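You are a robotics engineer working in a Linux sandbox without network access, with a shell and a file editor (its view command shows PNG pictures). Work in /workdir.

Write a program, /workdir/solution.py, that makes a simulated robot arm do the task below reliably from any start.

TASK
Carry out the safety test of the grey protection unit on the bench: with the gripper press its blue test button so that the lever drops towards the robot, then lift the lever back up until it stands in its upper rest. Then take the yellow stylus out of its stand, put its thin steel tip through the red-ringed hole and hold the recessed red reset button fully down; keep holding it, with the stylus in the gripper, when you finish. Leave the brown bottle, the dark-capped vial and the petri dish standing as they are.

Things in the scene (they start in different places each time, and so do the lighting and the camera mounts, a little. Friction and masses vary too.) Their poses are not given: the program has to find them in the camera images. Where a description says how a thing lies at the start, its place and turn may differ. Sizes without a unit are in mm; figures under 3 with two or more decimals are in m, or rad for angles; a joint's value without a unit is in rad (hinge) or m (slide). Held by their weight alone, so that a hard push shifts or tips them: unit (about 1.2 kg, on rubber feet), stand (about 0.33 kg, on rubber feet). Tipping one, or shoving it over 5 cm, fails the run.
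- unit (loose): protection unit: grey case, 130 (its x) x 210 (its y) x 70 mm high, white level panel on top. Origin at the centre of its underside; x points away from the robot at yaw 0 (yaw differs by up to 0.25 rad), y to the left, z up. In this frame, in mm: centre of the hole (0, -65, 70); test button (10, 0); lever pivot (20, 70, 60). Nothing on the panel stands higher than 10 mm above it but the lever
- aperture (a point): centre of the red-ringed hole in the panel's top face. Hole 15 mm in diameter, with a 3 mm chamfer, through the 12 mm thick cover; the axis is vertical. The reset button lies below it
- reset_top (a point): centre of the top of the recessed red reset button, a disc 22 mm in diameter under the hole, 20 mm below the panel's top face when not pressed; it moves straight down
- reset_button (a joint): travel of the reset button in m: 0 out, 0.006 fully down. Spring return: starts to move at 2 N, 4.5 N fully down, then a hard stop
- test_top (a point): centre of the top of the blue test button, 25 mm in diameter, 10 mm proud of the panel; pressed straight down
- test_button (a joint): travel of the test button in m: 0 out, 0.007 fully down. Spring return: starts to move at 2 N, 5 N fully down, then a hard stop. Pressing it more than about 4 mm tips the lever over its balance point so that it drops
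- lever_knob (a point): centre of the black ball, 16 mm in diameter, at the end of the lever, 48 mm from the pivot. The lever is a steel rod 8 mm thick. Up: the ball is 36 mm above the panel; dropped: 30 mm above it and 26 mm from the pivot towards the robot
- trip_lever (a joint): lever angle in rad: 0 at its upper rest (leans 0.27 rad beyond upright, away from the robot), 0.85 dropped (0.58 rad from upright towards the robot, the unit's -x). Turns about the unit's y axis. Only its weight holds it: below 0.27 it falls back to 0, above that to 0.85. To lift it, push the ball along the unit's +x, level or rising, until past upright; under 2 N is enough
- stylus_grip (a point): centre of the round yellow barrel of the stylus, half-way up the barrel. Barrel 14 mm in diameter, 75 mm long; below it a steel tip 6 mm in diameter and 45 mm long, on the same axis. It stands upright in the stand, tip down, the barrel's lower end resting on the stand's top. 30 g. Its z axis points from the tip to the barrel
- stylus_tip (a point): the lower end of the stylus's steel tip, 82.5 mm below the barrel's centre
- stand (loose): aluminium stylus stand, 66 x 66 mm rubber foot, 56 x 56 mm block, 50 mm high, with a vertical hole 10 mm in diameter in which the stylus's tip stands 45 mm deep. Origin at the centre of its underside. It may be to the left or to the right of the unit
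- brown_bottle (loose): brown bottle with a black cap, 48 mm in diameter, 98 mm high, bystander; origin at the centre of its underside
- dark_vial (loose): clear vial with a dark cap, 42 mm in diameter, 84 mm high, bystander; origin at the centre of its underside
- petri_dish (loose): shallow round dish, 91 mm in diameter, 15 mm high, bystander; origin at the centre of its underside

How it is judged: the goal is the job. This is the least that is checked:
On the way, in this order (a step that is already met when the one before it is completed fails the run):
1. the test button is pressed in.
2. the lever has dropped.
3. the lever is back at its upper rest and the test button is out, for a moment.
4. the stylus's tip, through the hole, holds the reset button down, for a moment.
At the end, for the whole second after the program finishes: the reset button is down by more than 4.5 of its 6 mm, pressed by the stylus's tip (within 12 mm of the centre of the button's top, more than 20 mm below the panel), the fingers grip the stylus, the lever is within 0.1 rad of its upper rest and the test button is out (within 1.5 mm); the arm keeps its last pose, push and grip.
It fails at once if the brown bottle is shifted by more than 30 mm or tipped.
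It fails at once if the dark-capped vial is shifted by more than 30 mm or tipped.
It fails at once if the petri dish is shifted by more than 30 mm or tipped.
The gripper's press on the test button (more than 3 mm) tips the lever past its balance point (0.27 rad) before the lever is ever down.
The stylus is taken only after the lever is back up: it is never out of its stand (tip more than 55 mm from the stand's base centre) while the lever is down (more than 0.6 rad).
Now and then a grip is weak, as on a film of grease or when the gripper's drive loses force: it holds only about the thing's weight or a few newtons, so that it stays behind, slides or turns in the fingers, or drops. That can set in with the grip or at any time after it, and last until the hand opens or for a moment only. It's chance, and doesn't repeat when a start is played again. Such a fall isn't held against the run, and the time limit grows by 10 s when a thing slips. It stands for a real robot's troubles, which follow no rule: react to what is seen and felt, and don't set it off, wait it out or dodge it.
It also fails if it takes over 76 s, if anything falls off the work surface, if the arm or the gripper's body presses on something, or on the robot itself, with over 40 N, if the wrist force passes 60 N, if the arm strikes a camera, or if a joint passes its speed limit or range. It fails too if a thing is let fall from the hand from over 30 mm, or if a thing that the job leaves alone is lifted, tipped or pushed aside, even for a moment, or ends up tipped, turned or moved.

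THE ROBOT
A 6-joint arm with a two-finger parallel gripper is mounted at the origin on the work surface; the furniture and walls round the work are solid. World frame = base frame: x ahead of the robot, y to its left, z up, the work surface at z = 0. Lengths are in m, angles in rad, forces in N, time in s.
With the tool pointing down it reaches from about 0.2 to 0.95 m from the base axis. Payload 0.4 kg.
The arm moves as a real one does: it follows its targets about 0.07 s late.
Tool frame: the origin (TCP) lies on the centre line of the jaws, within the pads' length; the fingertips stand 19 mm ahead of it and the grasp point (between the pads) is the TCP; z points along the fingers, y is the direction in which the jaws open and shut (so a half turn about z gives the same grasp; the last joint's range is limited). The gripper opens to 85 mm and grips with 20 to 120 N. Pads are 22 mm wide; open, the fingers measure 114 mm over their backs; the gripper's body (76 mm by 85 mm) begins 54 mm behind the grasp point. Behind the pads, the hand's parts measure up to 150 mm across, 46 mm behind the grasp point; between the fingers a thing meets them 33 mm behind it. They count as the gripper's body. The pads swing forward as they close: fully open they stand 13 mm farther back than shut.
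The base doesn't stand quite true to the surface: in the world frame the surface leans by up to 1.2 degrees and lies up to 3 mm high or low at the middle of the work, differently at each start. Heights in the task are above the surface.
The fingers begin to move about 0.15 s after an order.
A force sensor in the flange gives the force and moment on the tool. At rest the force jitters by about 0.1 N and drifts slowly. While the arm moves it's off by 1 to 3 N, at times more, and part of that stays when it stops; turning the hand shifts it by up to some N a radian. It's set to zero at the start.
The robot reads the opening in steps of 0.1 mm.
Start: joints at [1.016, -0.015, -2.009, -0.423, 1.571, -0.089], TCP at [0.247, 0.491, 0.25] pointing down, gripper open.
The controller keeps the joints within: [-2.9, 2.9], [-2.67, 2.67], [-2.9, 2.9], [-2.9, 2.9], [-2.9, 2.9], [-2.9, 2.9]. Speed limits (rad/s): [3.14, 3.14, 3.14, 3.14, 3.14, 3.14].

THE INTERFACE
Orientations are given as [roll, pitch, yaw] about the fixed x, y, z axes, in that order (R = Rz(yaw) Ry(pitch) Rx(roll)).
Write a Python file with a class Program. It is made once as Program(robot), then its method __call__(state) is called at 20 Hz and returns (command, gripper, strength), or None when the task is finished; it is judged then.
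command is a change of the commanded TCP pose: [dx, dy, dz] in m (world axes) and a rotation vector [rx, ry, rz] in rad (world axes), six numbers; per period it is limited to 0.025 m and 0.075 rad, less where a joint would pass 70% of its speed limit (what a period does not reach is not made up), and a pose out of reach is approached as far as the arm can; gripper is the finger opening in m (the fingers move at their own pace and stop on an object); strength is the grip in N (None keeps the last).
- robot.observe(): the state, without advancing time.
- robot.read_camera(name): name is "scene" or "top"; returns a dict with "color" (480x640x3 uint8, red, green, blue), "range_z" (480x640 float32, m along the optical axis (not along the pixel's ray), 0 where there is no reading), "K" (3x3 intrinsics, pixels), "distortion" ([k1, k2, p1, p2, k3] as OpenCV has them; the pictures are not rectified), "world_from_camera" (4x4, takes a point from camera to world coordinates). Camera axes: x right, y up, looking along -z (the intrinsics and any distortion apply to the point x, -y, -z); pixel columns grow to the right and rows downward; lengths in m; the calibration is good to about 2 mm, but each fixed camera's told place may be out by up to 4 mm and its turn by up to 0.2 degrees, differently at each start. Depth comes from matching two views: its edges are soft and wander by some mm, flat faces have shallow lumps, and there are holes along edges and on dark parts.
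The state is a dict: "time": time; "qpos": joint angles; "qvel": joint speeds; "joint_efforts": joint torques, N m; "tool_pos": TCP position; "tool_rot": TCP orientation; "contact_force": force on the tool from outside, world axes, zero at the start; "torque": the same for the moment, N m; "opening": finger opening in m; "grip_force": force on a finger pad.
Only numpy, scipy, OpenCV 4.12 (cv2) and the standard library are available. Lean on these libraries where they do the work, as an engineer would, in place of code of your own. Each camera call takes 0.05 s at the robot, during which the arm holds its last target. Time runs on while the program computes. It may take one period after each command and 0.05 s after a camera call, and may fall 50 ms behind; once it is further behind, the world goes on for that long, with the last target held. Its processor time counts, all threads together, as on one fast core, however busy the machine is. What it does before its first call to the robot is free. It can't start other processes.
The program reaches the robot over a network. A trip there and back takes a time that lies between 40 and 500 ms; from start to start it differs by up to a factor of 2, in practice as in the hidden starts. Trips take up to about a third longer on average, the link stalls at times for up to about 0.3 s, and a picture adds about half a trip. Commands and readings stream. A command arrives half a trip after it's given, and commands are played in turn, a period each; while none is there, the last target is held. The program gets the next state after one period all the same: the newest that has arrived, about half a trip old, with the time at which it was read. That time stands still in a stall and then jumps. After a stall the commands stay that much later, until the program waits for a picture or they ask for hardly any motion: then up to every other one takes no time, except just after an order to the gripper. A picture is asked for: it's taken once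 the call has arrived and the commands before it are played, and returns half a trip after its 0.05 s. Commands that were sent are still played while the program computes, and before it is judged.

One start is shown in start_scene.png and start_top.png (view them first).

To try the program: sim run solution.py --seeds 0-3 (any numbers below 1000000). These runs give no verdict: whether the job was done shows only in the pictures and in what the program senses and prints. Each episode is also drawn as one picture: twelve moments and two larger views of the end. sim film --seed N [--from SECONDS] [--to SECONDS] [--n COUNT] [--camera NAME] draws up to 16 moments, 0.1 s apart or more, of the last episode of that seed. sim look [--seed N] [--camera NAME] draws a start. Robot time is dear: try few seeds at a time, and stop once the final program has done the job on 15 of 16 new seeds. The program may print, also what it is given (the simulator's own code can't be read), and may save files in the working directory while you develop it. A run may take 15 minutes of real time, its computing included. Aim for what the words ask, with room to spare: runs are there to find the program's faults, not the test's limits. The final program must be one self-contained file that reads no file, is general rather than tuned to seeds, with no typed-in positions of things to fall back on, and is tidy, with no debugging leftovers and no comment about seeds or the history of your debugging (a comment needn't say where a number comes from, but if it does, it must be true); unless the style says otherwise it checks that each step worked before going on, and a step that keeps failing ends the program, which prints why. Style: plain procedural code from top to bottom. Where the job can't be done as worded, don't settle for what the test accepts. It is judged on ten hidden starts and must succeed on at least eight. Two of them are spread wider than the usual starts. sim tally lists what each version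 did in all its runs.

View /workdir/start_scene.png

View /workdir/start_top.png

```bash
cd /workdir; ls -la; sim --help; sim run --help; sim film --help; sim look --help; nproc; python3 -c "import matplotlib; print(1)"
```

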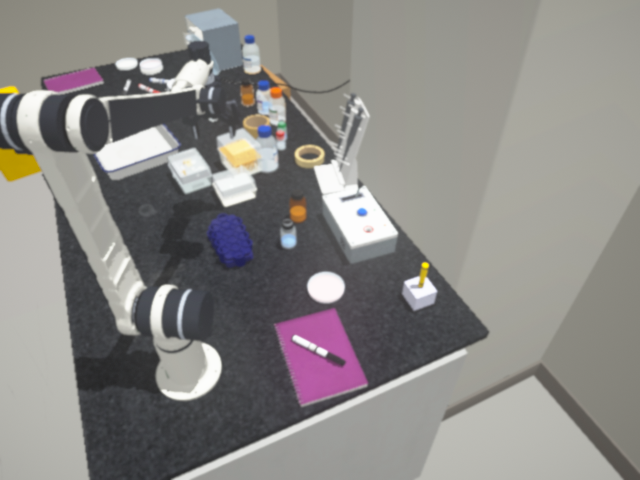

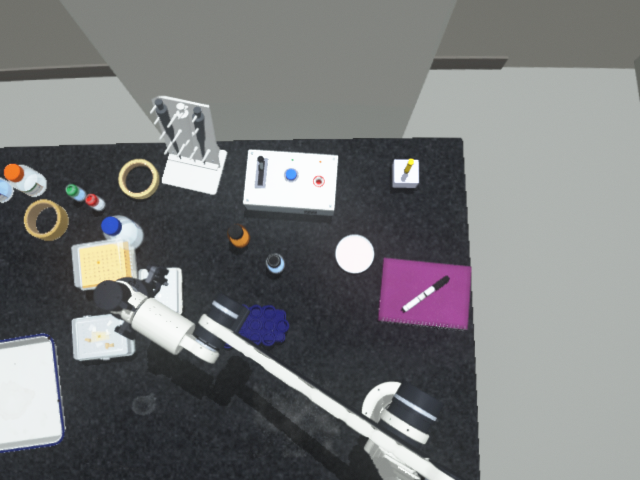

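```text
total 692
drwxr-xr-x  3 agent agent   4096 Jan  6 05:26 .
drwxr-xr-x 23 root  root    4096 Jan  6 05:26 ..
drwxr-xr-x  2 agent agent   4096 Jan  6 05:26 pics
-rw-r--r--  1 agent agent 322634 Jan  1  1970 start_scene.png
-rw-r--r--  1 agent agent 371280 Jan  1  1970 start_top.png
usage: sim [-h] {run,look,film,tally} ...

positional arguments:
  {run,look,film,tally}

options:
  -h, --help            show this help message and exit
usage: sim run [-h] [--seeds SEEDS] [--film] program

positional arguments:
  program

options:
  -h, --help     show this help message and exit
  --seeds SEEDS
  --film
usage: sim film [-h] [--seed SEED] [--from START] [--to STOP] [--n N]
                [--camera CAMERA]

options:
  -h, --help       show this help message and exit
  --seed SEED
  --from START
  --to STOP
  --n N
  --camera CAMERA
usage: sim look [-h] [--seed SEED] [--camera CAMERA]

options:
  -h, --help       show this help message and exit
  --seed SEED
  --camera CAMERA
4
Traceback (most recent call last):
  File "<string>", line 1, in <module>
    import matplotlib; print(1)
    ^^^^^^^^^^^^^^^^^
ModuleNotFoundError: No module named 'matplotlib'
```

```bash
cd /workdir; mkdir -p data; cat > cap.py <<'E'
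import numpy as np, pickle, time, os
class Program:
    def __init__(s, robot):
        s.r=robot
        d={}
        t=[robot.observe()['time']]
        for n in ['top','scene','top','scene','top']:
            d.setdefault(n,[]).append(robot.read_camera(n)); t.append(robot.observe()['time'])
        d['state']=robot.observe()
        print(t); 
        k=len(os.listdir('/workdir/data'))
        pickle.dump(d,open('/workdir/data/c%d_%d.pkl'%(k,os.getpid()),'wb'))
        print(k, os.getpid(), d['state'])
        for n in ['top','scene']: print({k:v for k,v in d[n][0].items() if k not in('color','range_z')})
    def __call__(s,st): return None
E
time sim run cap.py --seeds 0-1; ls data pics
```

```text
seed 0: ran (1.9 s)
  peaks (forces smoothed over 0.04 s; joint_speed as a share of its limit): {'wrist_N': 0.03, 'joint_speed': 0.0}
  printed:
    [0.0, 0.1, 0.2083, 0.3583, 0.4667, 0.5833]
    1 864 {'time': 0.5833, 'qpos': array([ 1.01750409, -0.01510125, -2.01220571, -0.41894879,  1.57349679,
           -0.08919581]), 'qvel': array([ 0.00026792,  0.0005348 , -0.00088002, -0.00060889, -0.00014396,
            0.00016589]), 'joint_efforts': array([-5.30624785e-02, -1.70104491e+01,  1.35375138e+01, -2.79698053e+00,
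            7.20954582e-03,  2.54741260e-02]), 'tool_pos': array([0.24466468, 0.4903534 , 0.24773577]), 'tool_rot': array([-3.13824737,  0.00708953,  1.10670183]), 'contact_force': array([-0.11031944, -0.0270936 , -0.18794678]), 'torque': array([-0.00845702,  0.00486592, -0.00036031]), 'grip_force': 0.0, 'opening': 0.085375}
    {'K': array([[595.78574422,   0.        , 313.38825724],
           [  0.        , 595.78574422, 238.13431529],
           [  0.        ,   0.        ,   1.        ]]), 'distortion': array([-0.10797699,  0.        ,  0.        ,  0.        ,  0.        ]), 'world_from_camera': array([[ 0.00399712,  0.98166271, -0.1905842 ,  0.16262896],
           [-0.99995574,  0.00230037, -0.00912328,  0.18400114],
           [-0.00851757,  0.19061224,  0.98162846,  1.38253882],
           [ 0.        ,  0.        ,  0.        ,  1.        ]])}
    {'K': array([[491.84512264,   0.        , 318.89927348],
           [  0.        , 491.84512264, 232.71828477],
           [  0.        ,   0.        ,   1.        ]]), 'distortion': array([-0.03525064,  0.        ,  0.        ,  0.        ,  0.        ]), 'world_from_camera': array([[ 0.90318183,  0.31072203, -0.29616616,  0.02871649],
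           [-0.42831079,  0.60651915, -0.66983908, -0.64160945],
           [-0.02850331,  0.73183765,  0.68088267,  0.91445346],
           [ 0.        ,  0.        ,  0.        ,  1.        ]])}
seed 1: ran (2.02 s)
  peaks (forces smoothed over 0.04 s; joint_speed as a share of its limit): {'wrist_N': 0.02, 'joint_speed': 0.0}
  printed:
    [0.0, 0.1083, 0.2583, 0.4083, 0.55, 0.6917]
    0 865 {'time': 0.6917, 'qpos': array([ 1.01753156, -0.0151052 , -2.01221451, -0.41891631,  1.57375473,
           -0.08919665]), 'qvel': array([-0.0007419 ,  0.00085865,  0.00042025, -0.00064221,  0.00023777,
           -0.00060562]), 'joint_efforts': array([ -0.22653445, -16.72611926,  13.63581552,  -2.81764745,
            -0.0775684 ,   0.02295518]), 'tool_pos': array([0.24460334, 0.49037819, 0.24772786]), 'tool_rot': array([-3.13798712,  0.00710374,  1.10673008]), 'contact_force': array([-0.0539927 ,  0.0097264 , -0.00808214]), 'torque': array([ 0.00010723,  0.00521192, -0.00191389]), 'grip_force': 0.0, 'opening': 0.085375}
    {'K': array([[595.78574422,   0.        , 313.38825724],
           [  0.        , 595.78574422, 238.13431529],
           [  0.        ,   0.        ,   1.        ]]), 'distortion': array([-0.10797699,  0.        ,  0.        ,  0.        ,  0.        ]), 'world_from_camera': array([[-0.01903375,  0.98846273, -0.1502636 ,  0.18723054],
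           [-0.99979892, -0.01786834,  0.00910224,  0.18945467],
           [ 0.00631226,  0.15040664,  0.98860407,  1.3803975 ],
           [ 0.        ,  0.        ,  0.        ,  1.        ]])}
    {'K': array([[491.84512264,   0.        , 318.89927348],
           [  0.        , 491.84512264, 232.71828477],
           [  0.        ,   0.        ,   1.        ]]), 'distortion': array([-0.03525064,  0.        ,  0.        ,  0.        ,  0.        ]), 'world_from_camera': array([[ 0.90340377,  0.30713276, -0.29921747,  0.05908641],
           [-0.42847129,  0.61966711, -0.65759031, -0.61256231],
           [-0.0165523 ,  0.72227567,  0.69140718,  0.93189777],
           [ 0.        ,  0.        ,  0.        ,  1.        ]])}
2 run
data:
c0_865.pkl
c1_864.pkl

pics:

real	0m7.412s
user	0m0.030s
sys	0m0.000s
```

```bash
cd /workdir; sim run cap.py --seeds 2-11 | grep -A2 seed | grep '\[0'; cat > v.py <<'E'
import pickle,glob,cv2,numpy as np
fs=sorted(glob.glob('data/c*.pkl'))
ims=[pickle.load(open(f,'rb')) for f in fs]
print(fs)
for n in ['top','scene']:
  t=[d[n][0]['color'][...,::-1] for d in ims]
  t=[x[40:360,60:580] if n=='top' else x[80:400,120:640] for x in t]
  cv2.imwrite(n+'_all.png',np.vstack([np.hstack(t[i:i+3]) for i in range(0,12,3)]))
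E
python3 v.py; ls pics
```

View /workdir/top_all.png

View /workdir/scene_all.png

```text
['data/c0_865.pkl', 'data/c10_968.pkl', 'data/c11_971.pkl', 'data/c1_864.pkl', 'data/c2_908.pkl', 'data/c3_904.pkl', 'data/c4_906.pkl', 'data/c5_905.pkl', 'data/c6_936.pkl', 'data/c7_945.pkl', 'data/c8_942.pkl', 'data/c9_939.pkl']
```

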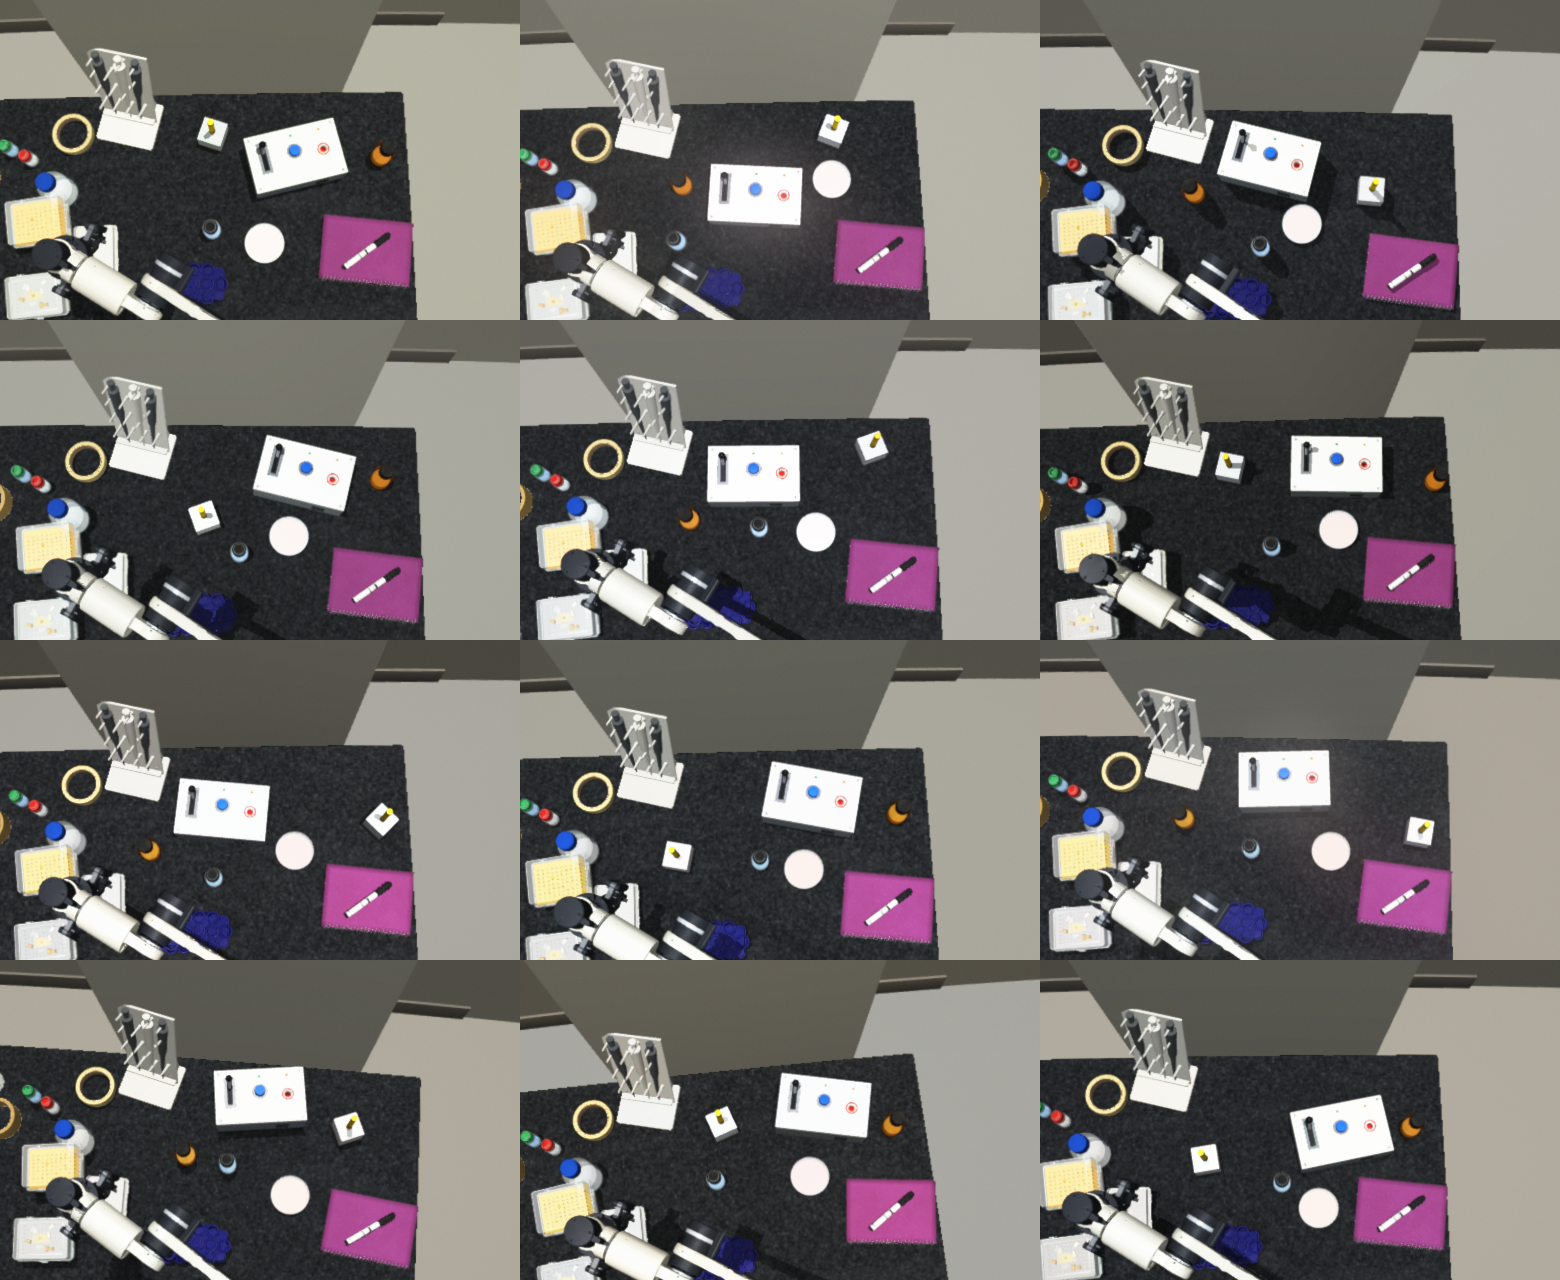

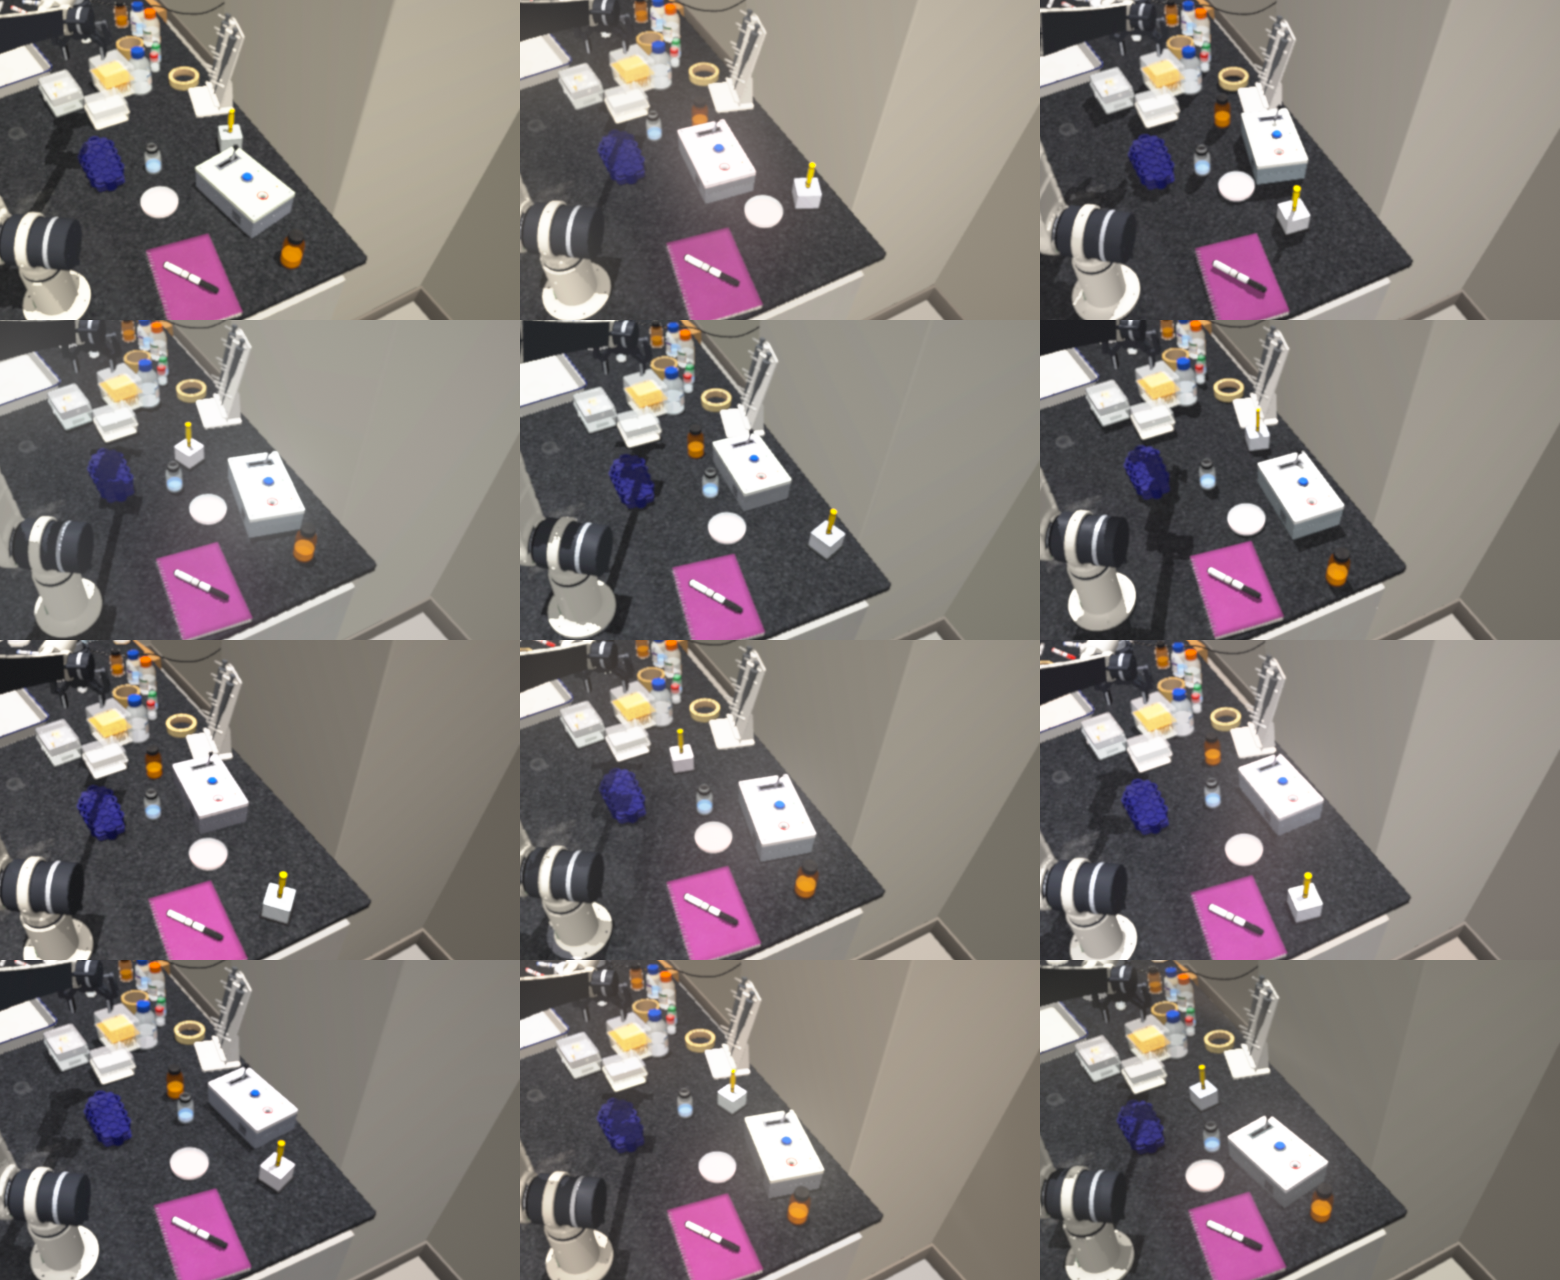

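```bash
cd /workdir; cat > v2.py <<'E'
import pickle,glob,cv2,numpy as np
def cloud(c):
    u,v=np.meshgrid(np.arange(640.),np.arange(480.))
    n=cv2.undistortPoints(np.stack([u,v],-1).reshape(-1,1,2),c['K'],c['distortion']).reshape(480,640,2)
    z=c['range_z']; p=np.stack([n[...,0]*z,-n[...,1]*z,-z],-1)
    T=c['world_from_camera']; P=p@T[:3,:3].T+T[:3,3]; P[z==0]=np.nan
    return P
if __name__=='__main__':
  d=pickle.load(open('data/c4_906.pkl','rb'))
  rows=[]
  for n,(x0,y0) in [('top',(130,80)),('scene',(270,120))]:
    c=d[n][0];P=cloud(c)
    h=np.nan_to_num(P[...,2],nan=-1)
    hm=cv2.applyColorMap(np.clip((h+.01)/.16*255,0,255).astype(np.uint8),cv2.COLORMAP_TURBO);hm[h==-1]=0
    a=[cv2.resize(i[y0:y0+170,x0:x0+250 if n=='top' else x0+250],None,fx=4,fy=4,interpolation=cv2.INTER_NEAREST) for i in (c['color'][...,::-1],hm)]
    rows.append(np.hstack(a))
  cv2.imwrite('a.png',np.vstack(rows))
  # ortho max height
  im=np.zeros((700,600))-.02
  for n in ['top','scene']:
    P=cloud(d[n][0]).reshape(-1,3);P=P[np.isfinite(P[:,0])]
    i=((.9-P[:,1])/.002).astype(int);j=((P[:,0]+.1)/.002).astype(int);k=(i>=0)&(i<700)&(j>=0)&(j<600)
    np.maximum.at(im,(i[k],j[k]),P[k,2])
  o=cv2.applyColorMap(np.clip((im+.02)/.42*255,0,255).astype(np.uint8),cv2.COLORMAP_TURBO)
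  o=cv2.resize(o,None,fx=1.5,fy=1.5)
  for x in np.arange(0,1.1,.1): cv2.line(o,(int((x+.1)*750),0),(int((x+.1)*750),1050),(200,200,200),1);cv2.putText(o,'%.1f'%x,(int((x+.1)*750),15),0,.5,(255,255,255))
  for y in np.arange(-.4,.9,.1): cv2.line(o,(0,int((.9-y)*750)),(900,int((.9-y)*750)),(200,200,200),1);cv2.putText(o,'%.1f'%y,(0,int((.9-y)*750)),0,.5,(255,255,255))
  cv2.imwrite('b.png',o)
  a,b=[d['top'][i]['range_z'] for i in (0,1)];k=(a>0)&(b>0);print(np.std((a-b)[k]),np.median(abs(a-b)[k]), np.std(d['top'][0]['color'].astype(float)-d['top'][1]['color']))
E
python3 v2.py
```

View /workdir/a.png

View /workdir/b.png

```text
0.0073314123 0.0036442876 1.084090260862144
```

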